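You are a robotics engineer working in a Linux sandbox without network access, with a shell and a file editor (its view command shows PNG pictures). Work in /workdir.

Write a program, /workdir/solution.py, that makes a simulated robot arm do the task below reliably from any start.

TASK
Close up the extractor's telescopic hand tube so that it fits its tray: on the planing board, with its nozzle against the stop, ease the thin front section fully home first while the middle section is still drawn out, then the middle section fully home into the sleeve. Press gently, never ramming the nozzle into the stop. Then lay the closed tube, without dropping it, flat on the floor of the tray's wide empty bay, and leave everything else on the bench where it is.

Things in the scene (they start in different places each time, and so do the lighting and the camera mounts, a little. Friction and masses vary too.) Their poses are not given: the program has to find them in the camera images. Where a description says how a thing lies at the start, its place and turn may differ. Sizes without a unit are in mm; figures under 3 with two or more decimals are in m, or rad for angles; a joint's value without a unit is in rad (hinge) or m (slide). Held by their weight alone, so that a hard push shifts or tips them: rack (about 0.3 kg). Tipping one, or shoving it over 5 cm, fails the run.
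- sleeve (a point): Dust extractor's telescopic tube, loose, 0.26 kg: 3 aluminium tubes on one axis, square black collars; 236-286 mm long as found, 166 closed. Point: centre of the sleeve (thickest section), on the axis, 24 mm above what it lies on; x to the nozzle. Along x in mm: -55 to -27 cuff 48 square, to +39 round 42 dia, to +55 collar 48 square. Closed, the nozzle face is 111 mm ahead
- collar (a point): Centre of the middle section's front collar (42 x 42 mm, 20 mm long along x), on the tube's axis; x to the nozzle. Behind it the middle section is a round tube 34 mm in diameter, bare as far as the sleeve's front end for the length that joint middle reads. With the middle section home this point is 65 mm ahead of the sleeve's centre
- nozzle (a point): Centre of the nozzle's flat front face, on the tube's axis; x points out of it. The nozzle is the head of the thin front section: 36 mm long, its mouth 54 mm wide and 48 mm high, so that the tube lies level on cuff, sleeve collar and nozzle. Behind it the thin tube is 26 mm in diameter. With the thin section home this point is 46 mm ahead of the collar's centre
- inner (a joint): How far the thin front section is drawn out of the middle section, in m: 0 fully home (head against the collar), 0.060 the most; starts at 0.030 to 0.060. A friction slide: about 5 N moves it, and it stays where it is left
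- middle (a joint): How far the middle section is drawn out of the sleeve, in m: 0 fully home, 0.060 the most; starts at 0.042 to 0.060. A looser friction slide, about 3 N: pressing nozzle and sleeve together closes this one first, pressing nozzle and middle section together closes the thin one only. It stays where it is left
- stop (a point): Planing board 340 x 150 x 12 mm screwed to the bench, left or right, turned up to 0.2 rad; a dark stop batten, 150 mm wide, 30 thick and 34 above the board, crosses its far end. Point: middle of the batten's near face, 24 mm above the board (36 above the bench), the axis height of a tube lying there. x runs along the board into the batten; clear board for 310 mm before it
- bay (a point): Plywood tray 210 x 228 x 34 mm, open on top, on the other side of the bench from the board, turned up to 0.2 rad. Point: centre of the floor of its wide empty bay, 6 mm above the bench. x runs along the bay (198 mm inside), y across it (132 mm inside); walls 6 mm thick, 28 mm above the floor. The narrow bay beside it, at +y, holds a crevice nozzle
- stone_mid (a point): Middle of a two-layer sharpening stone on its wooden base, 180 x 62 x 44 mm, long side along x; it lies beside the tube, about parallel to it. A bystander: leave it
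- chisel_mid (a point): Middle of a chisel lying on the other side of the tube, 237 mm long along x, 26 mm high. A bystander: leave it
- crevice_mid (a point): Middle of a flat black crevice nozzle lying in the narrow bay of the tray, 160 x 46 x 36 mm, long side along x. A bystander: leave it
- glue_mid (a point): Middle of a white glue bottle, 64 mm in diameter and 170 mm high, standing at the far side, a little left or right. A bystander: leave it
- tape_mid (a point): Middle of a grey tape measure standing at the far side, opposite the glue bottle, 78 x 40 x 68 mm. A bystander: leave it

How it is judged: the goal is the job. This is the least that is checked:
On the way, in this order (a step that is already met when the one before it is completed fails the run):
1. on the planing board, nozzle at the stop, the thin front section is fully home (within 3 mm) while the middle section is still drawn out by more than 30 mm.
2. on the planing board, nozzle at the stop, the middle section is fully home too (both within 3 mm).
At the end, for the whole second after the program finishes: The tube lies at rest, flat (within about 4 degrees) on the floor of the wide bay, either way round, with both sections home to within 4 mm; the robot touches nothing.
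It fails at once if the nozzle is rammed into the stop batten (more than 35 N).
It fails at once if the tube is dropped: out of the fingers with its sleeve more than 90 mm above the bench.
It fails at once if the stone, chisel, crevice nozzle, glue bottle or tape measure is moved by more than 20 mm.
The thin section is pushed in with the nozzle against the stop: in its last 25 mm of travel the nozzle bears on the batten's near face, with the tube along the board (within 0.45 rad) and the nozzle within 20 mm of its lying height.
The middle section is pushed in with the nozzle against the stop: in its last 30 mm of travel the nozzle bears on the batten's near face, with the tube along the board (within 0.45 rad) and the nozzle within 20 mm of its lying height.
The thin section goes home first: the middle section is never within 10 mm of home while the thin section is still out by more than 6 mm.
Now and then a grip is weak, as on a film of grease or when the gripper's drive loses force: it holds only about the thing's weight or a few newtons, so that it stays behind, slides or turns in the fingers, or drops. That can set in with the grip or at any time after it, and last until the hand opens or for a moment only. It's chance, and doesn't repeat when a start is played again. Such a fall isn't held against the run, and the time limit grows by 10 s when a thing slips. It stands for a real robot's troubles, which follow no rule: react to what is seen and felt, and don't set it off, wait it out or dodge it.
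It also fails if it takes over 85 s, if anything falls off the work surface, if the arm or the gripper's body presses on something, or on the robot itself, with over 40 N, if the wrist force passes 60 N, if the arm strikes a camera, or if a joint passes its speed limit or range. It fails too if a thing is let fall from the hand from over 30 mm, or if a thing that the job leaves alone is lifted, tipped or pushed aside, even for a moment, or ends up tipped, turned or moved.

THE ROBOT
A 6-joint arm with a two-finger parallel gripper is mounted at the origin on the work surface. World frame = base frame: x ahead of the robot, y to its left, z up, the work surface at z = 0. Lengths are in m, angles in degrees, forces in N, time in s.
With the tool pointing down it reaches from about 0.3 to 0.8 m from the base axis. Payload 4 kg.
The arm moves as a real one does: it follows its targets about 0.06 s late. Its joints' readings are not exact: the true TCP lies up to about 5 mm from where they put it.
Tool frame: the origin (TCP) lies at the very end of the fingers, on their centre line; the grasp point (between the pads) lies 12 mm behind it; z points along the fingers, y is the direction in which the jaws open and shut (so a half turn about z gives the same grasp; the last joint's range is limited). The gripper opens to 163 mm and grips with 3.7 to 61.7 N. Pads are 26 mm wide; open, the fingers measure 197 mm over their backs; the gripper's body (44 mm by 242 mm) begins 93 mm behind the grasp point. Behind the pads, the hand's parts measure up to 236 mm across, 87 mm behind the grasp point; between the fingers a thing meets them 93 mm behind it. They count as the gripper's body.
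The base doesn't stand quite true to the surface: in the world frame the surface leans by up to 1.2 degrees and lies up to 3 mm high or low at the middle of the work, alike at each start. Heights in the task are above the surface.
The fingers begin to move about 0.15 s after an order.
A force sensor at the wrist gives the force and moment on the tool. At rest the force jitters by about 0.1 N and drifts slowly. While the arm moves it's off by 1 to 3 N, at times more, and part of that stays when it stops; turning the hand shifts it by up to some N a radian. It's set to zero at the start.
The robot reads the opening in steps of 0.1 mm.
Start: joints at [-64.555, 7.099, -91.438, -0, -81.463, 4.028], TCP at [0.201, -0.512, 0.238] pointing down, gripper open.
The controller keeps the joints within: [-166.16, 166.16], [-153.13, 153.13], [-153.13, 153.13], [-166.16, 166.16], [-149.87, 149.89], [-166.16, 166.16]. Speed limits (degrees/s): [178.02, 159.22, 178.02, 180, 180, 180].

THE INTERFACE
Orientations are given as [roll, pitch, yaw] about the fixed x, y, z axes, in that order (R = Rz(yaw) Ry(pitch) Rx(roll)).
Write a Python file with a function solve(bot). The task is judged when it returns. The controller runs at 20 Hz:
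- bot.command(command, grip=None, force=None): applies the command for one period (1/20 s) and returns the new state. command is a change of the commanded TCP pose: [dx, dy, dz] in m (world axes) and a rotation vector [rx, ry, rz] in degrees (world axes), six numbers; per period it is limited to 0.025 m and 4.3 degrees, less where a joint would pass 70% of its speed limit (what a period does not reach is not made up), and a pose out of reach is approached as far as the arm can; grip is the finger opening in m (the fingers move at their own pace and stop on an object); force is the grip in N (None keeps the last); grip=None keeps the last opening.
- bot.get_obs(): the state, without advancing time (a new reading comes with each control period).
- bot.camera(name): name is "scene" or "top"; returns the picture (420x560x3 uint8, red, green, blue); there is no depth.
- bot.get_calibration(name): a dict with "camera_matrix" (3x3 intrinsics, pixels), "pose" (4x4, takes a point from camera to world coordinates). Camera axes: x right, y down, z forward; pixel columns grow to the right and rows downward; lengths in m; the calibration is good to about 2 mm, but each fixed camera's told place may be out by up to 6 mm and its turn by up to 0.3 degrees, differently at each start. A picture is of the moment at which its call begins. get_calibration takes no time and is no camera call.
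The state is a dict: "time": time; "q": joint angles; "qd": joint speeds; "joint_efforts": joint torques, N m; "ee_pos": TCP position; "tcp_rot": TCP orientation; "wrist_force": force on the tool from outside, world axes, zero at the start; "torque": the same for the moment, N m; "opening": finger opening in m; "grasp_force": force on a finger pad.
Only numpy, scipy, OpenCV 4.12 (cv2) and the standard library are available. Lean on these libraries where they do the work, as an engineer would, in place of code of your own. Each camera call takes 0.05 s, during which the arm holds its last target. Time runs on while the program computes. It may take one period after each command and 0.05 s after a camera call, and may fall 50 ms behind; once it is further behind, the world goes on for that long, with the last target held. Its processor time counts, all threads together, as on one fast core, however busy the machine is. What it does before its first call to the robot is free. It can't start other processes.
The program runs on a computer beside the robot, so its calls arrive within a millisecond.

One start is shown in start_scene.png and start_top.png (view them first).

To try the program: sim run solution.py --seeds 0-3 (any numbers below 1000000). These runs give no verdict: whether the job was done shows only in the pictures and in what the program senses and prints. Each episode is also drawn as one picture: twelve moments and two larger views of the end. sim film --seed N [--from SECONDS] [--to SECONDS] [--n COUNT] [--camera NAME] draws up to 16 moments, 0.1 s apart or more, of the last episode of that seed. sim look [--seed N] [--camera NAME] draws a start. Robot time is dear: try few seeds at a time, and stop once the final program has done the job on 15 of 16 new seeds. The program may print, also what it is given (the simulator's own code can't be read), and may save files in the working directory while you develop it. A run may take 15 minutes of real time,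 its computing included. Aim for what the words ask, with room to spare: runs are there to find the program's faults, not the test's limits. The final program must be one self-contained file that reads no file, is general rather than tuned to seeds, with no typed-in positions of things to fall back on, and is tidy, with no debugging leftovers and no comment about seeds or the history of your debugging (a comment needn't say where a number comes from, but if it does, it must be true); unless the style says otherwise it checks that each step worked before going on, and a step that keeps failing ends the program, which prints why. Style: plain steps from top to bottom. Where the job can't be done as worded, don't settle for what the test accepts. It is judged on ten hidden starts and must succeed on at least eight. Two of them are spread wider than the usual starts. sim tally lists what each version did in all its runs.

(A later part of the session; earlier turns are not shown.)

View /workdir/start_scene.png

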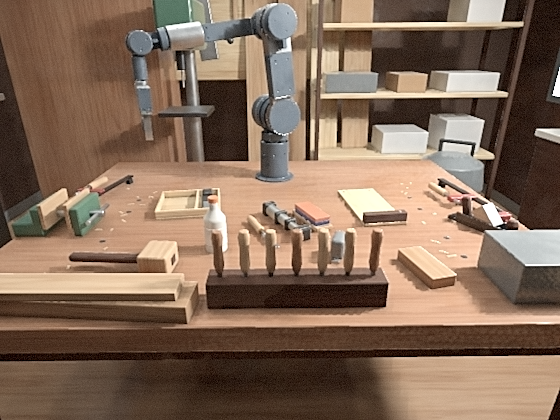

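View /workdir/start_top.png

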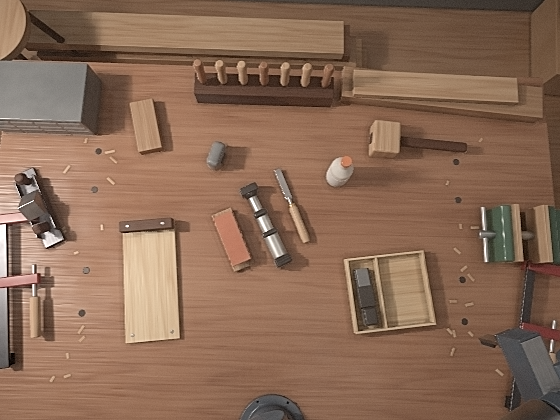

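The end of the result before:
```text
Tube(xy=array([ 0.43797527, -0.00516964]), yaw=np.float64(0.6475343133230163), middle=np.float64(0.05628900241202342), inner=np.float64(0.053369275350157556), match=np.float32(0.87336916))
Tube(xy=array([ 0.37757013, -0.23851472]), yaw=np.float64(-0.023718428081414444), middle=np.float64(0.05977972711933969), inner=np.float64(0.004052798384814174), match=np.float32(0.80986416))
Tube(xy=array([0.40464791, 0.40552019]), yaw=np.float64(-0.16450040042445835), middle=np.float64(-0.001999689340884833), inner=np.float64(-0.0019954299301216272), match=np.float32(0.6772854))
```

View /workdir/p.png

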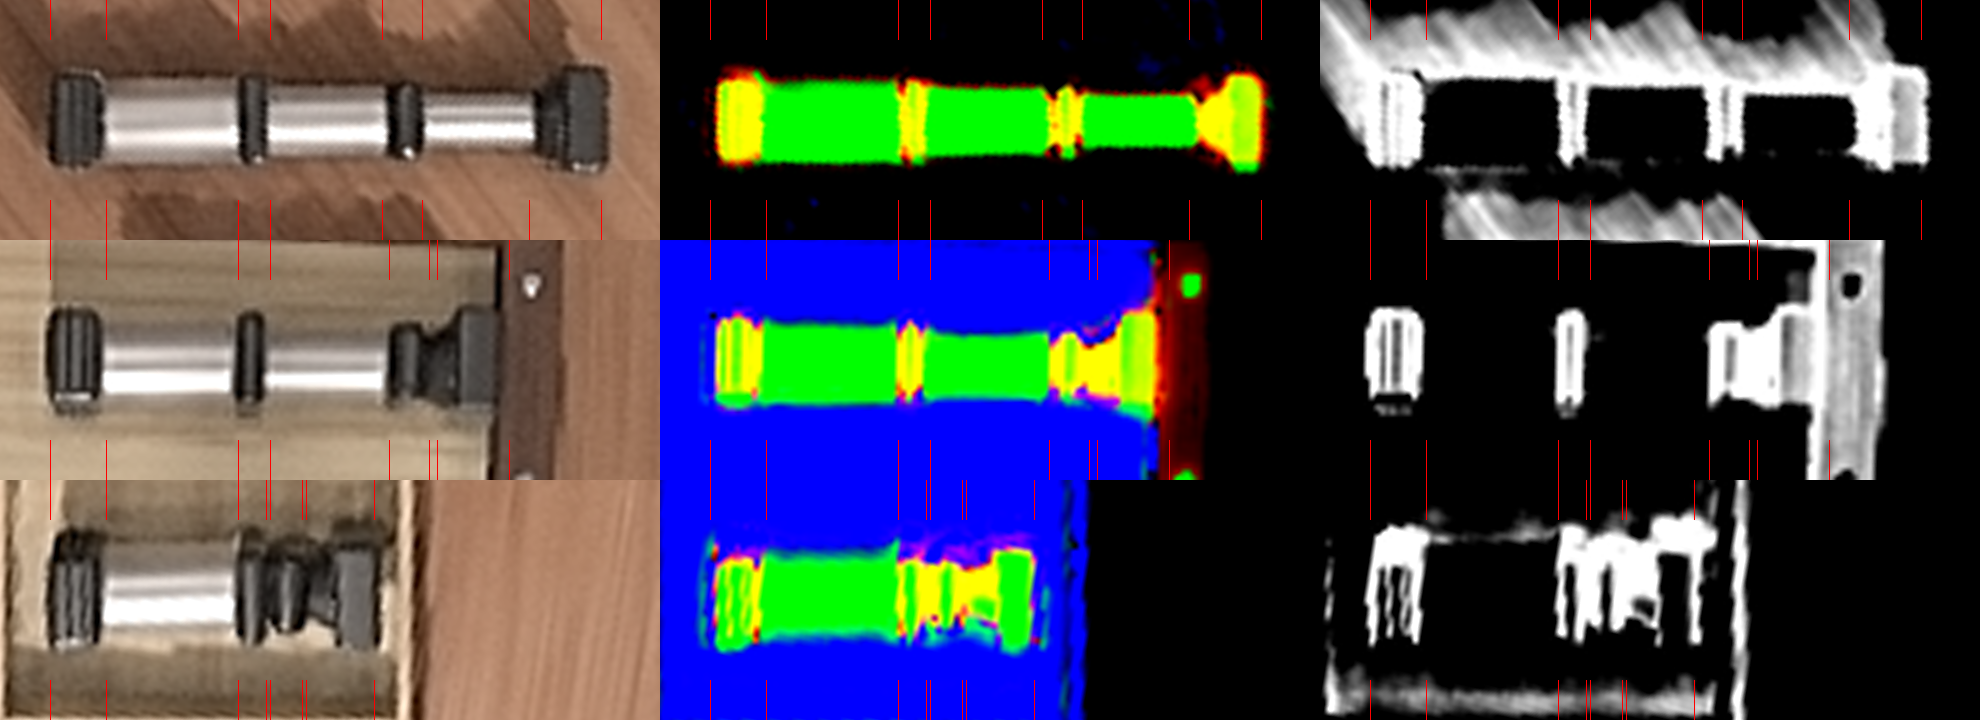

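```bash
cd /workdir; cat > solution.py <<'E'
"""Close the telescopic tube against the planing stop and lay it in the tray.

The hand holds the tube by its bare middle section and presses the nozzle on the stop,
which closes the thin section only. It then holds the sleeve, presses again, and carries
the closed tube to the tray. Each step is checked by feel and with the top camera.

Lengths are in m, forces in N and angles in rad unless said otherwise.
"""
from collections import namedtuple
from itertools import product

import cv2
import numpy as np
from scipy.optimize import least_squares
from scipy.spatial.transform import Rotation

MM = 0.001
PERIOD = 0.05
UP = np.array([0.0, 0.0, 1.0])

AXIS_HEIGHT = 24 * MM       # of the tube, above what it lies on
BOARD_TOP = 12 * MM
BAY_FLOOR = 6 * MM
CUFF_END = -55 * MM         # along the tube, from the sleeve's centre
CLOSED_NOSE = 111 * MM
SLEEVE_GRIP = 10 * MM       # about where the closed tube balances
MIDDLE_WIDTH, SLEEVE_WIDTH, COLLAR_WIDTH = 34 * MM, 42 * MM, 48 * MM

TIP_HEIGHT = 10 * MM        # finger tips above what the gripped tube lies on
CARRY_HEIGHT = 68 * MM      # finger tips, so that the tube clears stone, batten and tray
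TRAVEL_HEIGHT = 200 * MM    # finger tips of the empty hand, above the glue bottle
GRIP_FORCE = 40.0
HOME_FORCE = 12.0           # over twice a slide's friction, a third of the ramming limit
WRIST_RANGE = np.radians(162)
SHOULDER_OFFSET = 38.5 * MM  # of the hand from the plane of the base joint
TRIES = 4

Pose = namedtuple("Pose", "xy yaw")
Tube = namedtuple("Tube", "xy yaw middle inner")    # xy: centre of the sleeve


class Setback(Exception):
    """A step did not work, but can be tried again."""


class Failure(Exception):
    """The job cannot go on."""


def unit(yaw):
    return np.array([np.cos(yaw), np.sin(yaw)])


def wrap(angle):
    return (angle + np.pi) % (2 * np.pi) - np.pi


def to_world(pose, x, y=0.0):
    return (pose.xy + np.multiply.outer(x, unit(pose.yaw))
            + np.multiply.outer(y, unit(pose.yaw + np.pi / 2)))


def to_local(pose, xy):
    return (xy - pose.xy) @ unit(pose.yaw), (xy - pose.xy) @ unit(pose.yaw + np.pi / 2)


def nose(tube):
    """How far the nozzle's face is ahead of the sleeve's centre."""
    return CLOSED_NOSE + tube.middle + tube.inner


def footprint(tube):
    """Points along both sides of the tube, in its own frame."""
    x, y = np.meshgrid(np.linspace(CUFF_END, nose(tube), 9), [-24 * MM, 24 * MM])
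    return x.ravel(), y.ravel()


# ------------------------------------------------------------------ seeing

CELL = 3 * MM                           # the plan view's grid
PLAN_CORNER = np.array([0.12, -0.66])
PLAN = PLAN_CORNER + CELL * np.stack(np.mgrid[:270, :440], axis=-1)


def plan_value(plan, xy):
    cells = np.rint((xy - PLAN_CORNER) / CELL).astype(int)
    cells = np.clip(cells, 0, np.array(plan.shape) - 1)
    return plan[cells[..., 0], cells[..., 1]]


def disc(radius):
    return cv2.getStructuringElement(cv2.MORPH_ELLIPSE, (2 * round(radius / CELL) + 1,) * 2)


def ramp(value, low, high):
    return np.clip((value - low) / (high - low), 0, 1).astype(np.float32)


class View:
    """A picture from the top camera, as maps (0 to 1) of the materials in it."""

    def __init__(self, bot):
        calibration = bot.get_calibration("top")
        self.K = np.array(calibration["camera_matrix"])
        self.T = np.array(calibration["pose"])
        rgb = np.mean([bot.camera("top") for _ in range(3)], axis=0).astype(np.float32)
        rgb = cv2.GaussianBlur(rgb, (0, 0), 0.6) + 4
        light = rgb.mean(axis=2)
        red_green = np.log(rgb[..., 0] / rgb[..., 1])
        green_blue = np.log(rgb[..., 1] / rgb[..., 2])
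        # Colours are judged against the wooden bench top, which fills most of the view.
        wood = self.plan(red_green, 0.0) > 0.12
        bench = [np.median(self.plan(a, 0.0)[wood]) for a in (light, red_green, green_blue)]
        colour = (red_green + green_blue) / (bench[1] + bench[2])
        yellow = green_blue - red_green - (bench[2] - bench[1]) * colour
        self.light = light / bench[0]
        self.pine = ramp(yellow, 0.015, 0.065)
        self.red = ramp(yellow, -0.04, -0.10)
        self.grey = ramp(colour + 0.2 * self.pine, 0.72, 0.46)

    def pixels(self, xy, z):
        """Where world points appear in the picture."""
        points = np.concatenate([xy, np.broadcast_to(z, xy.shape[:-1])[..., None]], axis=-1)
        rays = (points - self.T[:3, 3]) @ self.T[:3, :3] @ self.K.T
        return (rays[..., :2] / rays[..., 2:]).astype(np.float32)

    def sample(self, image, xy, z):
        return cv2.remap(image, self.pixels(xy, z), None, cv2.INTER_LINEAR)

    def plan(self, image, z):
        """The image laid out on the level z: rows along x, columns along y."""
        return self.sample(image, PLAN, z)


def block(x0, x1, y0, y1, z0, z1):
    """Corners of a box given in mm."""
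    return MM * np.array(list(product((x0, x1), (y0, y1), (z0, z1))))


def square(x0, x1, width, height):
    return block(x0, x1, -width / 2, width / 2, -height / 2, height / 2)


def barrel(x0, x1, diameter0, diameter1):
    ring = unit(np.arange(12) * np.pi / 6).T / 2
    return MM * np.array([(x, *(d * point)) for x, d in ((x0, diameter0), (x1, diameter1))
                          for point in ring])


def tube_parts(middle, inner):
    """The tube's convex parts from cuff to nozzle, each with how (metal, grey) it looks."""
    collar = 55 + middle / MM
    head = collar + 20 + inner / MM
    black, metal = (0, 1), (1, 1)
    parts = [(square(-55, -27, 48, 48), black), (barrel(-27, 39, 42, 42), metal),
             (square(39, 55, 48, 48), black), (square(collar, collar + 20, 42, 42), black),
             (barrel(head, head + 18, 30, 44), black),
             (square(head + 18, head + 36, 54, 48), black)]
    if middle > 0:
        parts.append((barrel(55, collar, 34, 34), metal))
    if inner > 0:
        parts.append((barrel(collar + 20, head, 26, 26), metal))
    return parts


def fit_model(view, maps, model, start, z):
    """Adjust (x, y, yaw, ...) until the drawn model looks like the maps.

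    model(params) lists convex parts with their values in the maps, farthest first.
    Returns the parameters and how well they match, 1 at best.
    """
    fine, margin = 4, 7

    def outlines(params):
        pose = Pose(params[:2], params[2])
        return [(view.pixels(to_world(pose, p[:, 0], p[:, 1]), z + p[:, 2]), values)
                for p, values in model(params)]

    corners = np.vstack([outline for outline, _ in outlines(start)])
    left, top = np.maximum(corners.min(axis=0).astype(int) - margin, 0)
    right, bottom = corners.max(axis=0).astype(int) + margin
    seen = np.dstack(maps)[top:bottom, left:right]
    rows, columns = seen.shape[:2]

    def draw(params):
        canvas = np.zeros((rows * fine, columns * fine, len(maps)), np.uint8)
        for outline, values in outlines(params):
            hull = (cv2.convexHull(outline) - (left, top) + 0.5) * fine - 0.5
            cv2.fillConvexPoly(canvas, np.rint(hull * 16).astype(np.int32),
                               [255 * v for v in values], cv2.LINE_8, 4)
        small = cv2.resize(canvas, (columns, rows), interpolation=cv2.INTER_AREA)
        return cv2.GaussianBlur(small / 255.0, (0, 0), 0.7).reshape(seen.shape)

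    steps = np.array([MM, MM, 0.01, MM, MM])[:len(start)]

    def slopes(params):
        return np.stack([(draw(params + d) - draw(params - d)).ravel() / (2 * d.sum())
                         for d in np.diag(steps)], axis=1)

    params = least_squares(lambda p: (draw(p) - seen).ravel(), start, slopes,
                           x_scale=steps, ftol=1e-4, max_nfev=12).x
    drawn = draw(params)
    near = drawn.max(axis=2) > 0.02
    return params, 1 - np.sum((drawn - seen)[near] ** 2) / max(np.sum(drawn ** 2), 1)


def search_plan(view, maps, patches, z):
    """Best (x, y, yaw), turned little from the x axis, of weighted rectangles (in mm)."""
    plans = [view.plan(m, z)[::2, ::2] - 0.5 for m in maps]
    reach, best = int(0.36 / (2 * CELL)), (-np.inf, None)
    for yaw in np.arange(-0.42, 0.43, 0.06):
        score = 0
        for k, plan in enumerate(plans):
            pattern = np.zeros((2 * reach + 1, 2 * reach + 1), np.float32)
            for (x0, x1, y0, y1), weights in patches:
                xy = to_world(Pose(np.zeros(2), yaw), MM * np.array([x0, x1, x1, x0]),
                              MM * np.array([y0, y0, y1, y1]))
                cells = np.rint(xy[:, ::-1] / (2 * CELL) + reach).astype(np.int32)
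                cv2.fillConvexPoly(pattern, cells, weights[k])
            score = score + cv2.filter2D(plan, -1, pattern, borderType=cv2.BORDER_REPLICATE)
        if score.max() > best[0]:
            cell = np.unravel_index(score.argmax(), score.shape)
            best = score.max(), np.r_[PLAN[::2, ::2][cell], yaw]
    return best[1]


def find_stop(view):
    """Middle of the batten's near face, x along the board."""
    patches = [((-335, 0, -100, 100), (-1, 0)), ((-310, 0, -75, 75), (1, 0)),
               ((0, 30, -75, 75), (-1, 1))]
    start = search_plan(view, [view.pine, ramp(view.light, 0.9, 0.6)], patches, BOARD_TOP)
    parts = [(block(-310, 30, -75, 75, 0, 12), [1]), (block(0, 30, -75, 75, 12, 46), [0])]
    params, match = fit_model(view, [view.pine], lambda _: parts, start, 0.0)
    if match < 0.6:
        raise Failure("the planing board was not found")
    return Pose(params[:2], params[2])


def find_bay(view):
    """Centre of the tray's wide bay, x along it."""
    patches = [((-130, 130, -97, 181), (-1, 0)), ((-105, 105, -72, 156), (1, 0)),
               ((-80, 80, 88, 134), (-1, 2))]
    start = search_plan(view, [view.pine, view.grey], patches, 20 * MM)
    solid = cv2.morphologyEx(view.pine, cv2.MORPH_CLOSE, np.ones((23, 23)))
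    params, match = fit_model(view, [solid], lambda _: [(block(-105, 105, -72, 156, 0, 34), [1])],
                              start, 0.0)
    if match < 0.6:
        raise Failure("the tray was not found")
    # Shadows blur the tray's outline; the bright tops of its walls place it more exactly.
    ridges = ramp(view.light / cv2.GaussianBlur(view.light, (0, 0), 2.5), 1.0, 1.25)
    walls = ([(block(x, x + 6, -72, 156, 34, 34), [1]) for x in (-105, 99)]
             + [(block(-105, 105, y, y + 6, 34, 34), [1]) for y in (-72, 66, 150)])
    exact, match = fit_model(view, [ridges], lambda _: walls, params, 0.0)
    if match > 0.5:
        params = exact
    return Pose(params[:2], params[2])


def search_tube(view, region):
    """Rough (x, y, yaw, middle, inner): try each dark grey spot as the cuff, at each heading."""
    z = AXIS_HEIGHT + 12 * MM
    spots = cv2.blur(view.plan(view.grey * ramp(view.light, 1.25, 0.95), z), (5, 5))
    cuffs = PLAN[::2, ::2][((spots > 0.6) & region)[::2, ::2]]
    if len(cuffs) == 0:
        raise Setback("the tube is not in view")
    along = np.arange(-70, 250, 4)      # mm from the sleeve's centre
    travels = list(product(range(0, 61, 4), repeat=2))
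    patterns = []
    for m, i in travels:
        part = np.searchsorted([-55, -27, 39, 55, 55 + m, 75 + m, 75 + m + i, 111 + m + i], along)
        inside = (part > 0) & (part < 8)
        metal = inside & (part % 2 == 0)
        patterns.append(np.r_[4 * (metal - inside * metal.sum() / inside.sum()), inside])
    patterns = np.array(patterns, np.float32).T
    light = np.log(np.clip(cv2.blur(view.light, (3, 3)), 0.55, 1.5))
    grey = cv2.blur(view.grey, (3, 3))
    best = (-np.inf, None)
    for yaw in np.radians(np.arange(0, 360, 4)):
        centres = cuffs + 41 * MM * unit(yaw)
        line = centres[:, None] + np.outer(along * MM, unit(yaw))
        side = 40 * MM * unit(yaw + np.pi / 2)
        on_axis = view.sample(grey, line, z)
        beside = (view.sample(grey, line + side, z) + view.sample(grey, line - side, z)) / 2
        score = np.hstack([view.sample(light, line, z) * on_axis,
                           2 * (on_axis - 0.6) - beside]) @ patterns
        k, t = np.unravel_index(score.argmax(), score.shape)
        if score[k, t] > best[0]:
            best = score[k, t], np.r_[centres[k], yaw, MM * np.array(travels[t])]
    return best[1]


def fit_tube(view, start, support):
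    """The tube's exact place and lengths, from rough ones and the height it lies at."""
    def model(params):
        camera_x = to_local(Pose(params[:2], params[2]), view.T[:2, 3])[0]
        return sorted(tube_parts(*params[3:]), key=lambda p: -abs(p[0][:, 0].mean() - camera_x))

    def brightness(x0, x1):
        x, y = MM * np.mgrid[x0:x1:2, -12:13:3]
        points = to_world(Pose(start[:2], start[2]), x, y)
        return np.median(view.sample(view.light, points, support + 42 * MM))

    black, bright = brightness(-49, -32), brightness(-18, 30)
    if bright < 1.1 * black:
        raise Setback("the tube was not recognised")
    metal = view.grey * ramp((view.light - black) / (bright - black), 0.15, 0.7)
    params, match = fit_model(view, [metal, view.grey], model, start, support + AXIS_HEIGHT)
    if match < 0.6:
        raise Setback("the tube was not recognised")
    return Tube(params[:2], wrap(params[2]), *np.clip(params[3:], 0, 60 * MM))


def within(pose, xy, x0, x1, y0, y1):
    """Whether points lie in a rectangle given in mm in the pose's frame."""
    x, y = np.array(to_local(pose, xy)) / MM
    return (x0 < x) & (x < x1) & (y0 < y) & (y < y1)


class Bench:
    """The board, the tray and the things to keep clear of, as first seen."""

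    def __init__(self, view):
        self.stop, self.bay = find_stop(view), find_bay(view)
        self.narrow_bay = within(self.bay, PLAN, -105, 105, 72, 156)
        self.low = self.tall = None

    def on_board(self, xy):
        return within(self.stop, xy, -325, 10, -75, 75)

    def in_bay(self, xy):
        return within(self.bay, xy, -98, 98, -69, 69)

    def support(self, xy):
        """Height of what a tube at the point lies on."""
        return BOARD_TOP if self.on_board(xy) else BAY_FLOOR if self.in_bay(xy) else 0.0

    def find_tube(self, view, near=None):
        region = ~self.narrow_bay & (np.linalg.norm(PLAN, axis=2) < 0.86)
        if near is None:
            region &= abs(PLAN[..., 1]) < max(abs(self.stop.xy[1]), abs(self.bay.xy[1]))
        else:
            region &= np.linalg.norm(PLAN - near, axis=2) < 0.24
        start = search_tube(view, region)
        return fit_tube(view, start, self.support(start[:2]))

    def map_bystanders(self, view, tube):
        """Plan maps of the low things, which a carried tube clears, and of the tall ones."""
        known = (within(tube, PLAN, -65, nose(tube) / MM + 10, -38, 38)
                 | within(self.stop, PLAN, -325, 45, -95, 95)
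                 | within(self.bay, PLAN, -120, 120, -90, 175))
        grey, red, pine = (((view.plan(m, 30 * MM) > 0.4) & ~known).astype(np.uint8)
                           for m in (view.grey, view.red, view.pine))
        things = cv2.morphologyEx(grey | red | pine, cv2.MORPH_OPEN, disc(6 * MM))
        self.low = (cv2.dilate(things, disc(18 * MM)) > 0) | self.narrow_bay
        # Of the grey things, only the glue bottle and the tape measure are this stout.
        stout = cv2.morphologyEx(grey, cv2.MORPH_OPEN, disc(15 * MM))
        self.tall = cv2.dilate(stout & (PLAN[..., 0] > self.stop.xy[0]), disc(15 * MM)) > 0


# ------------------------------------------------------------------ moving

def base_angle(xy):
    """The base joint's angle with the hand over xy; the last joint is at this minus the yaw."""
    x, y = xy[..., 0], xy[..., 1]
    return np.arctan2(y, x) + np.arcsin(SHOULDER_OFFSET / np.maximum(np.hypot(x, y), 0.1))


def reachable_yaw(xy, yaw):
    return np.clip(yaw, base_angle(xy) - WRIST_RANGE, base_angle(xy) + WRIST_RANGE)


class Arm:
    """The arm with its hand pointing down; a target is (x, y, z, yaw)."""

    METRIC = np.array([1, 1, 1, 0.16])      # a turn counts as the travel of the tube's ends
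    TURN_SPEED = 1.4

    def __init__(self, bot):
        self.bot = bot
        self.state = bot.get_obs()
        self.target = np.r_[self.state["ee_pos"], np.radians(self.state["tcp_rot"][2])]
        self.moment_bias = 0j

    @property
    def position(self):
        return np.array(self.state["ee_pos"])

    @property
    def force(self):
        return np.array(self.state["wrist_force"])

    @property
    def tipping_moment(self):
        """The level part of the wrist moment, in the hand's frame, as a complex number."""
        turn = np.exp(-1j * np.radians(self.state["tcp_rot"][2]))
        return (complex(*self.state["torque"][:2]) + self.moment_bias) * turn

    def learn_moment_bias(self):
        """Turn the empty hand to learn how turning shifts the moment reading."""
        first = complex(*self.state["torque"][:2]), np.exp(1j * self.target[3])
        self.move(yaw=self.target[3] + 1.0)
        self.wait(0.2)
        second = complex(*self.state["torque"][:2]), np.exp(1j * self.target[3])
        self.moment_bias = (second[0] - first[0]) / (second[1] - first[1]) * first[1] - first[0]

    def step(self, target, grip=None):
        target = np.r_[target[:3], reachable_yaw(target[:2], target[3])]
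        change = target - self.target
        self.state = self.bot.command([*change[:3], 0, 0, np.degrees(change[3])], grip, GRIP_FORCE)
        self.target = target

    def nudge(self, change):
        self.step(self.target + np.r_[change, 0])

    def wait(self, seconds):
        for _ in range(round(seconds / PERIOD)):
            self.step(self.target)

    def follow(self, path, speed, acceleration, halt=lambda: False):
        """Run along the targets. If halt() stops it early, returns those that are left."""
        path = np.vstack([self.target, path])
        lengths = np.linalg.norm(np.diff(path, axis=0) * self.METRIC, axis=1) + 1e-9
        marks = np.r_[0, np.cumsum(lengths)]
        turning = np.max(abs(np.diff(path[:, 3])) / lengths)
        speed = min(speed, self.TURN_SPEED / max(turning, 1e-6))
        done = pace = 0.0
        while done < marks[-1]:
            pace = min(pace + acceleration * PERIOD, speed,
                       np.sqrt(2 * acceleration * (marks[-1] - done)))
            done += pace * PERIOD
            self.step(np.array([np.interp(done, marks, column) for column in path.T]))
            if done < marks[-1] and halt():
                return path[marks > done]
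        return None

    def move(self, xy=None, z=None, yaw=None, speed=0.42, acceleration=1.0):
        goal = self.target.copy()
        for index, value in ((slice(2), xy), (2, z), (3, yaw)):
            if value is not None:
                goal[index] = value
        self.follow([goal], speed, acceleration)

    def lower(self, z, speed, force):
        """Go down to z, or until the hand meets the force. Returns whether it did."""
        free = self.force[2]
        while self.target[2] > z:
            self.nudge(-speed * PERIOD * UP)
            if self.force[2] - free > force:
                self.nudge(2 * MM * UP)
                self.wait(0.15)
                return True
        return False

    def set_fingers(self, opening):
        """Open or shut the fingers, wait until they stand still and return their opening."""
        self.step(self.target, opening)
        self.wait(0.2)
        for _ in range(40):
            before = self.state["opening"]
            self.wait(0.1)
            if abs(self.state["opening"] - before) < 0.3 * MM:
                break
        return self.state["opening"]


# ------------------------------------------------------------------ handling the tube

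# x: where on the tube the fingers are; flip: the hand's yaw minus the tube's;
# width: the opening; free_force: the wrist force just before the fingers shut.
Hold = namedtuple("Hold", "x flip width free_force")


class Job:
    def __init__(self, bot):
        self.bot, self.arm = bot, Arm(bot)
        view = View(bot)
        self.bench = Bench(view)
        self.tube = self.bench.find_tube(view)
        self.bench.map_bystanders(view, self.tube)
        self.hold = None
        self.board_z = None     # the finger tips' height with the tube on the board, once felt
        self.arm.learn_moment_bias()

    def let_go_and_look(self):
        """Open the hand, take it out of the camera's way and find the tube."""
        arm = self.arm
        here = arm.target[:2]
        if arm.state["opening"] > 20 * MM:
            arm.set_fingers(max(64 * MM, arm.state["opening"]))
        self.hold = None
        arm.move(z=TRAVEL_HEIGHT)
        bearing = np.arctan2(here[1], here[0])
        arm.move(xy=0.40 * unit(bearing - np.copysign(1.0, bearing)))
        arm.wait(0.1)
        self.tube = None
        self.tube = self.bench.find_tube(View(self.bot), near=here)

    def lies_along_board(self):
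        tube, bench = self.tube, self.bench
        return (bench.on_board(to_world(tube, *footprint(tube))).all()
                and abs(wrap(tube.yaw - bench.stop.yaw)) < 0.06)

    def take_hold(self, x, width, goal):
        """Grip the tube at x along it, where it is width thick, ready to bring it to the goal."""
        arm, tube, bench = self.arm, self.tube, self.bench
        xy = to_world(tube, x)
        turn = wrap(goal.yaw - tube.yaw)

        def effort(option):
            first, last = option
            unreached = (abs(first - reachable_yaw(xy, first)) * 3
                         + abs(last - reachable_yaw(to_world(goal, x), last)))
            return 100 * unreached + abs(first - arm.target[3]) + 2 * abs(last - first)

        yaws = tube.yaw + np.pi * np.arange(-2, 3)
        yaw, self.goal_yaw = min(((a, a + turn + k * 2 * np.pi) for a in yaws for k in (-1, 0, 1)),
                                 key=effort)
        known_level = self.board_z is not None and self.lies_along_board()
        arm.step(arm.target, (92 if known_level else 74) * MM)
        arm.move(xy, TRAVEL_HEIGHT, yaw)
        if known_level:
            arm.move(z=self.board_z + 4 * MM, speed=0.25)
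            arm.wait(0.15)
            arm.lower(self.board_z, 15 * MM, 4.0)
        else:
            outline = to_world(tube, *footprint(tube))
            propped = (plan_value(bench.low, to_world(tube, footprint(tube)[0])).any()
                       or within(bench.bay, outline, -105, 105, -72, 156).any()
                       or within(bench.stop, outline, -310, 30, -75, 75).any())
            arm.move(z=(100 if propped else 58) * MM, speed=0.25)
            arm.wait(0.15)
            if arm.lower(bench.support(xy) + TIP_HEIGHT, 15 * MM, 4.0):
                arm.move(z=arm.target[2] + 2 * MM)
        self.shut_on(x, yaw - tube.yaw, width)

    def shut_on(self, x, flip, width):
        """Shut the fingers; if they meet a collar beside the middle section, move off it."""
        arm = self.arm
        for _ in range(3):
            free_force = arm.force
            opening = arm.set_fingers(0.0)
            if abs(opening - width) < 2.5 * MM:
                self.hold = Hold(x, flip, opening, free_force)
                return
            if width != MIDDLE_WIDTH or not width < opening < COLLAR_WIDTH + 3 * MM:
                break
            shift = 8 * MM if opening > COLLAR_WIDTH - 3 * MM else -8 * MM
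            arm.set_fingers(64 * MM)
            arm.move(xy=arm.target[:2] + shift * unit(arm.target[3] - flip))
            arm.wait(0.15)
        raise Setback(f"the fingers shut to {opening / MM:.0f} mm, not {width / MM:.0f} mm")

    def regrip(self, back=0.0):
        """Let the tube settle on the board and grip it again, farther back if need be."""
        arm, hold = self.arm, self.hold
        self.hold = None
        arm.set_fingers(60 * MM)
        arm.move(xy=arm.target[:2] - back * unit(arm.target[3] - hold.flip))
        self.shut_on(hold.x - back, hold.flip, MIDDLE_WIDTH if hold.x > 55 * MM else SLEEVE_WIDTH)

    def plan_carry(self, goal_xy, goal_yaw):
        """A smooth, level path that keeps off the tall things and crosses few low ones."""
        bench, hold, start = self.bench, self.hold, self.arm.target
        goal = np.r_[goal_xy, start[2], goal_yaw]
        bends = np.array([(x, y, start[2], start[3] + share * (goal_yaw - start[3]))
                          for x, y, share in product(np.arange(0.15, 0.7, 0.05),
                                                     np.arange(-0.4, 0.41, 0.08), (0, 0.5, 1))]
                         + [(start + goal) / 2])
        t = np.linspace(0, 1, 40)[:, None]
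        paths = (1 - t) ** 2 * start + 2 * t * (1 - t) * bends[:, None] + t ** 2 * goal
        x, y = footprint(self.tube)
        heading = np.exp(1j * (paths[..., 3:] - hold.flip))

        def swept(local):
            points = paths[..., :1] + 1j * paths[..., 1:2] + heading * local
            return np.stack([points.real, points.imag], axis=-1)

        tube_points = swept(x - hold.x + 1j * y)
        room = cv2.distanceTransform((~bench.tall).astype(np.uint8), cv2.DIST_L2, 3) * CELL
        crowding = np.maximum(1 - plan_value(room, tube_points).min(axis=2) / (40 * MM), 0)
        hand_crowding = plan_value(bench.tall, swept(np.array([-0.12j, 0.12j]))).any(axis=2)
        over_low = plan_value(bench.low, tube_points).mean(axis=2)
        too_near = np.maximum(0.31 - np.linalg.norm(paths[..., :2], axis=2), 0)
        overturned = abs(paths[..., 3] - reachable_yaw(paths[..., :2], paths[..., 3]))
        toll = (1 + 6 * over_low + 100 * crowding ** 2 + 20 * hand_crowding
                + 1000 * too_near + 20 * overturned)
        lengths = np.linalg.norm(np.diff(paths, axis=1) * Arm.METRIC, axis=2)
        return paths[np.argmin(np.sum(lengths * (toll[:, 1:] + toll[:, :-1]), axis=1))]

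    def has_tube(self):
        return self.arm.state["opening"] > self.hold.width - 4 * MM

    def abandon_carry(self, reason):
        """Lay down what is still in the fingers, where it is."""
        if self.has_tube():
            self.arm.lower(TIP_HEIGHT - 6 * MM, 15 * MM, 6.0)
        raise Setback(reason)

    def carry(self, goal):
        """Lift the held tube and bring its sleeve over the goal pose."""
        arm, hold = self.arm, self.hold
        arm.move(z=max(CARRY_HEIGHT, arm.target[2] + 30 * MM), speed=0.12, acceleration=0.5)
        arm.wait(0.2)
        if not self.has_tube():
            raise Setback("the tube stayed behind")
        if arm.state["grasp_force"] < GRIP_FORCE / 2:
            self.abandon_carry("the grip is weak")
        level = arm.tipping_moment
        path = self.plan_carry(to_world(goal, hold.x), self.goal_yaw)

        def slipping(limit=0.075):
            return not self.has_tube() or abs(arm.tipping_moment - level) > limit

        while path is not None:
            path = arm.follow(path, 0.2, 0.35, slipping)
            arm.wait(0.2 if path is None else 0.4)
            if slipping(0.06):
                self.abandon_carry("the tube slipped on the way")

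    def set_down(self, support, clear_from):
        """Lower the held tube gently onto the support; nothing is in the way above clear_from."""
        arm = self.arm
        arm.move(z=min(arm.target[2], clear_from + TIP_HEIGHT + 8 * MM), speed=0.1)
        arm.wait(0.15)
        landed = (arm.lower(support + TIP_HEIGHT + 7 * MM, 15 * MM, 6.0)
                  or arm.lower(support - 8 * MM, 6 * MM, 6.0))
        if not self.has_tube() or not landed:
            raise Setback("the tube was lost while it was being set down")
        if arm.target[2] > support + TIP_HEIGHT + 20 * MM:
            raise Setback("the tube came down on an edge")

    def hold_before_stop(self, x, width):
        """End with the tube on the board, nozzle towards the stop, gripped at x along it."""
        stop = self.bench.stop
        goal = Pose(to_world(stop, -nose(self.tube) - 25 * MM), stop.yaw)
        self.take_hold(x, width, goal)
        if self.board_z is not None and self.lies_along_board():
            return
        self.carry(goal)
        self.set_down(BOARD_TOP, BOARD_TOP + 34 * MM)
        self.board_z = max(self.arm.target[2], BOARD_TOP + TIP_HEIGHT - 4 * MM)
        if abs(wrap(self.arm.target[3] - self.hold.flip - stop.yaw)) > 0.04:
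            raise Setback("the wrist could not turn the tube all the way")
        self.regrip()

    def press_home(self, reach):
        """Slide the held tube into the stop until it stands firm, then ease off.

        reach is how far the nozzle's face will then be ahead of the fingers.
        Returns how much farther than that the fingers went.
        """
        arm, hold, stop = self.arm, self.hold, self.bench.stop
        ahead = np.r_[unit(stop.yaw), 0]

        def pressure():
            return (hold.free_force - arm.force) @ ahead

        def overshoot():
            return to_local(stop, arm.position[:2])[0] + reach

        def slide(speed):
            # The hand follows the board's height, so that the tube bears on it by weight alone.
            rise = np.clip(0.012 * (arm.force[2] - hold.free_force[2]), -0.03, 0.1) * MM
            arm.nudge(speed * PERIOD * ahead + rise * UP)

        while pressure() < HOME_FORCE:
            if overshoot() > 45 * MM or not self.has_tube():
                raise Setback("the tube never stood firm against the stop")
            slide(14 * MM if overshoot() < -8 * MM else 7 * MM)
        arm.wait(0.3)
        beyond = overshoot()
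        for _ in range(12):
            if pressure() < 3.0:
                break
            slide(-10 * MM)
        if beyond < -22 * MM:
            raise Setback("the tube jammed before it was home")
        return beyond


# ------------------------------------------------------------------ the steps

def close_thin_section(job):
    tube = job.tube
    if tube.middle < 30 * MM:
        raise Failure("the middle section is pushed in too far to close the thin one first")
    x = 55 * MM + tube.middle / 2
    job.hold_before_stop(x, MIDDLE_WIDTH)
    job.press_home(CLOSED_NOSE + tube.middle - x)
    job.let_go_and_look()
    if job.tube.inner > 4 * MM:
        raise Setback(f"the thin section is still {job.tube.inner / MM:.0f} mm out")


def close_middle_section(job):
    job.hold_before_stop(SLEEVE_GRIP, SLEEVE_WIDTH)
    beyond = job.press_home(CLOSED_NOSE - SLEEVE_GRIP)
    if beyond < -7 * MM:
        raise Setback(f"the middle section stuck {-beyond / MM:.0f} mm short of home")
    job.tube = job.tube._replace(middle=0.0, inner=0.0)
    job.hold = job.hold._replace(x=SLEEVE_GRIP + beyond)
    if beyond > 6 * MM or job.arm.state["grasp_force"] < GRIP_FORCE / 2:
        job.regrip(back=beyond)


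def lay_in_bay(job):
    arm, bench = job.arm, job.bench
    goal = Pose(to_world(bench.bay, -(CUFF_END + CLOSED_NOSE) / 2), bench.bay.yaw)
    if job.hold is None and job.tube.middle + job.tube.inner > 6 * MM:
        close_middle_section(job)
    if job.hold is None:
        job.take_hold(SLEEVE_GRIP, SLEEVE_WIDTH, goal)
    else:
        job.goal_yaw = arm.target[3] + wrap(goal.yaw - arm.target[3] + job.hold.flip)
        arm.move(arm.target[:2] - 6 * MM * unit(bench.stop.yaw), arm.target[2] + 2 * MM)
    job.carry(goal)
    job.set_down(BAY_FLOOR, BAY_FLOOR + 28 * MM)
    job.let_go_and_look()
    if not is_stowed(job):
        raise Setback("the tube does not lie closed within the bay")


def is_stowed(job):
    tube = job.tube
    return (job.bench.in_bay(to_world(tube, *footprint(tube))).all()
            and tube.middle + tube.inner <= 6 * MM)


def attempt(step, job, done=lambda job: False):
    """Do the step; after a setback let go, find the tube and try again."""
    for _ in range(TRIES):
        try:
            if job.tube is None:
                job.let_go_and_look()
            if job.hold is not None or not done(job):
                step(job)
            return
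        except Setback as setback:
            reason = f"{step.__name__}: {setback}"
            print(reason)
            if job.arm.target[2] < TRAVEL_HEIGHT - MM:
                job.tube = None
    raise Failure(f"{reason}, after {TRIES} tries")


def solve(bot):
    try:
        job = Job(bot)
        attempt(close_thin_section, job)
        attempt(close_middle_section, job)
        attempt(lay_in_bay, job, is_stowed)
        print("done: the closed tube lies in the wide bay")
    except (Failure, Setback) as failure:
        print(f"stopped: {failure}")
E
cat > tv.py <<'E'
import numpy as np, cv2, time, sys, pickle, solution as V
np.set_printoptions(suppress=True,linewidth=200)
class B:
    def __init__(s,im,c): s.im,s.c=im,c; s.k=0
    def get_calibration(s,n): return s.c
    def camera(s,n): s.k+=1; return s.im[s.k%len(s.im)]
fm=V.fit_model; ms=[]
def f(*a):
    r=fm(*a); ms.append(round(float(r[1]),2)); return r
V.fit_model=f
ims=[]
for s in range(12):
    d=np.load(f"data/s{s}.npz"); b=B(d['top'],dict(camera_matrix=d['top_K'],pose=d['top_T'])); t=[time.process_time()]; v=V.View(b); ms.clear()
    be=V.Bench(v); t+=[time.process_time()]; tube=be.find_tube(v); t+=[time.process_time()]; be.map_bystanders(v,tube); t+=[time.process_time()]
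    j=V.Job.__new__(V.Job); j.bench=be; j.tube=tube; x=.055+tube.middle/2; j.hold=V.Hold(x,0,0,0); j.arm=type('A',(),{})(); j.arm.target=np.r_[V.to_world(tube,x),.07,tube.yaw]
    p=j.plan_carry(V.to_world(be.stop,-V.nose(tube)-.025+x),be.stop.yaw); t+=[time.process_time()]
    im=v.plan(b.im[0],.03); im[be.low,2]=200; im[be.tall,0]=255
    def dr(p,tube,x,col):
      for q in p[::4]:
        e=(V.to_world(V.Pose(q[:2],q[3]),np.array([-.055,V.nose(tube)])-x)-V.PLAN_CORNER)/V.CELL; cv2.line(im,e[0,::-1].astype(int),e[1,::-1].astype(int),col)
    dr(p,tube,x,(0,255,0))
    j.tube=tube._replace(middle=0,inner=0); j.hold=V.Hold(.01,0,0,0); j.arm.target=np.r_[V.to_world(be.stop,-.107),.07,be.stop.yaw]
    dr(j.plan_carry(V.to_world(be.bay,-.018),be.bay.yaw),j.tube,.01,(255,255,0))
    ims.append(cv2.resize(im[::-1,::-1],None,fx=1.5,fy=1.5))
    print(s,np.round(np.diff(t),2),ms,np.round([*be.stop.xy,be.stop.yaw],3),np.round([*be.bay.xy,be.bay.yaw],3),np.round([*tube.xy,*tube[1:]],4))
    if s==0:
        pics=pickle.load(open('log0.pk','rb'))[1]
        for n,near in(('thin',(.46,-.24)),('end',(.4,.4))):
            tt=be.find_tube(V.View(B(*pics[n]['top'])),np.array(near)); print(tt,ms[-1],V.to_local(be.stop,V.to_world(tt,V.nose(tt))),V.to_local(be.bay,V.to_world(tt,.028)))
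cv2.imwrite("o.png",np.vstack([np.hstack(ims[i:i+3]) for i in range(0,12,3)])[...,::-1])
E
OMP_NUM_THREADS=1 OPENBLAS_NUM_THREADS=1 python3 tv.py
```

View /workdir/o.png

```text
0 [1.54 0.46 0.06 0.1 ] [0.97, 0.98, 0.84, 0.9] [ 0.545 -0.237  0.016] [ 0.424  0.399 -0.157] [ 0.4373 -0.0045  0.6461  0.0562  0.0531]
Tube(xy=array([ 0.37709566, -0.23850112]), yaw=np.float64(-0.007889695513379813), middle=np.float64(0.057683021344472576), inner=np.float64(0.0003142061218370035)) 0.86 (np.float64(0.0012257249170210057), np.float64(-0.0031303873971874996)) (np.float64(0.08080067231662576), np.float64(-0.6325649322055181))
Tube(xy=array([0.40503118, 0.40845887]), yaw=np.float64(-0.18253468778660142), middle=np.float64(0.0), inner=np.float64(0.003100884433810517)) 0.79 (np.float64(-0.017638096961924143), np.float64(0.6248305763912144)) (np.float64(0.007770856240103025), np.float64(0.005957969070434407))
1 [1.21 0.5  0.05 0.05] [0.94, 0.95, 0.86, 0.83] [ 0.531 -0.442 -0.035] [ 0.394  0.205 -0.089] [ 0.6059  0.016  -1.6938  0.0464  0.0368]
2 [1.16 0.61 0.05 0.04] [0.97, 0.96, 0.74, 0.89] [0.552 0.377 0.066] [ 0.41  -0.363  0.009] [0.6927 0.0724 3.1365 0.0535 0.0438]
3 [1.18 0.47 0.07 0.06] [0.98, 0.96, 0.82, 0.8] [0.586 0.371 0.055] [ 0.45  -0.374  0.192] [ 0.4698  0.0717 -1.7164  0.0503  0.0247]
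4 [1.65 0.94 0.04 0.04] [0.95, 0.97, 0.85, 0.85] [ 0.556 -0.242  0.15 ] [0.469 0.368 0.17 ] [ 0.4876 -0.0291  0.8795  0.0449  0.0478]
5 [1.48 0.65 0.05 0.04] [0.98, 0.97, 0.8, 0.88] [ 0.58   0.405 -0.011] [ 0.426 -0.334 -0.096] [0.5418 0.0735 2.5585 0.0461 0.0293]
6 [1.4  0.73 0.05 0.05] [0.9, 0.98, 0.33, 0.77] [ 0.552  0.266 -0.112] [ 0.414 -0.458 -0.157] [ 0.6597 -0.0606  2.3633  0.051   0.06  ]
7 [1.67 0.66 0.06 0.06] [0.94, 0.98, 0.81, 0.9] [0.551 0.391 0.118] [ 0.417 -0.325 -0.133] [ 0.6135  0.1719 -2.4402  0.0563  0.0356]
8 [1.52 0.71 0.06 0.05] [0.95, 0.98, 0.85, 0.85] [ 0.644 -0.286  0.029] [ 0.512  0.344 -0.144] [ 0.4829 -0.0787  1.8431  0.0468  0.0577]
9 [1.1  0.59 0.07 0.08] [0.95, 0.96, 0.86, 0.81] [ 0.551 -0.269  0.066] [0.455 0.364 0.108] [ 0.7125  0.0826 -2.5874  0.056   0.0473]
10 [1.15 0.6  0.05 0.04] [0.97, 0.99, 0.86, 0.82] [ 0.488 -0.344  0.088] [0.393 0.286 0.136] [ 0.6854 -0.1736  2.2463  0.0428  0.0447]
11 [1.06 0.65 0.05 0.03] [0.96, 0.98, 0.84, 0.87] [ 0.568 -0.386  0.003] [ 0.388  0.263 -0.118] [ 0.4513 -0.1534  0.2033  0.0558  0.0321]
```

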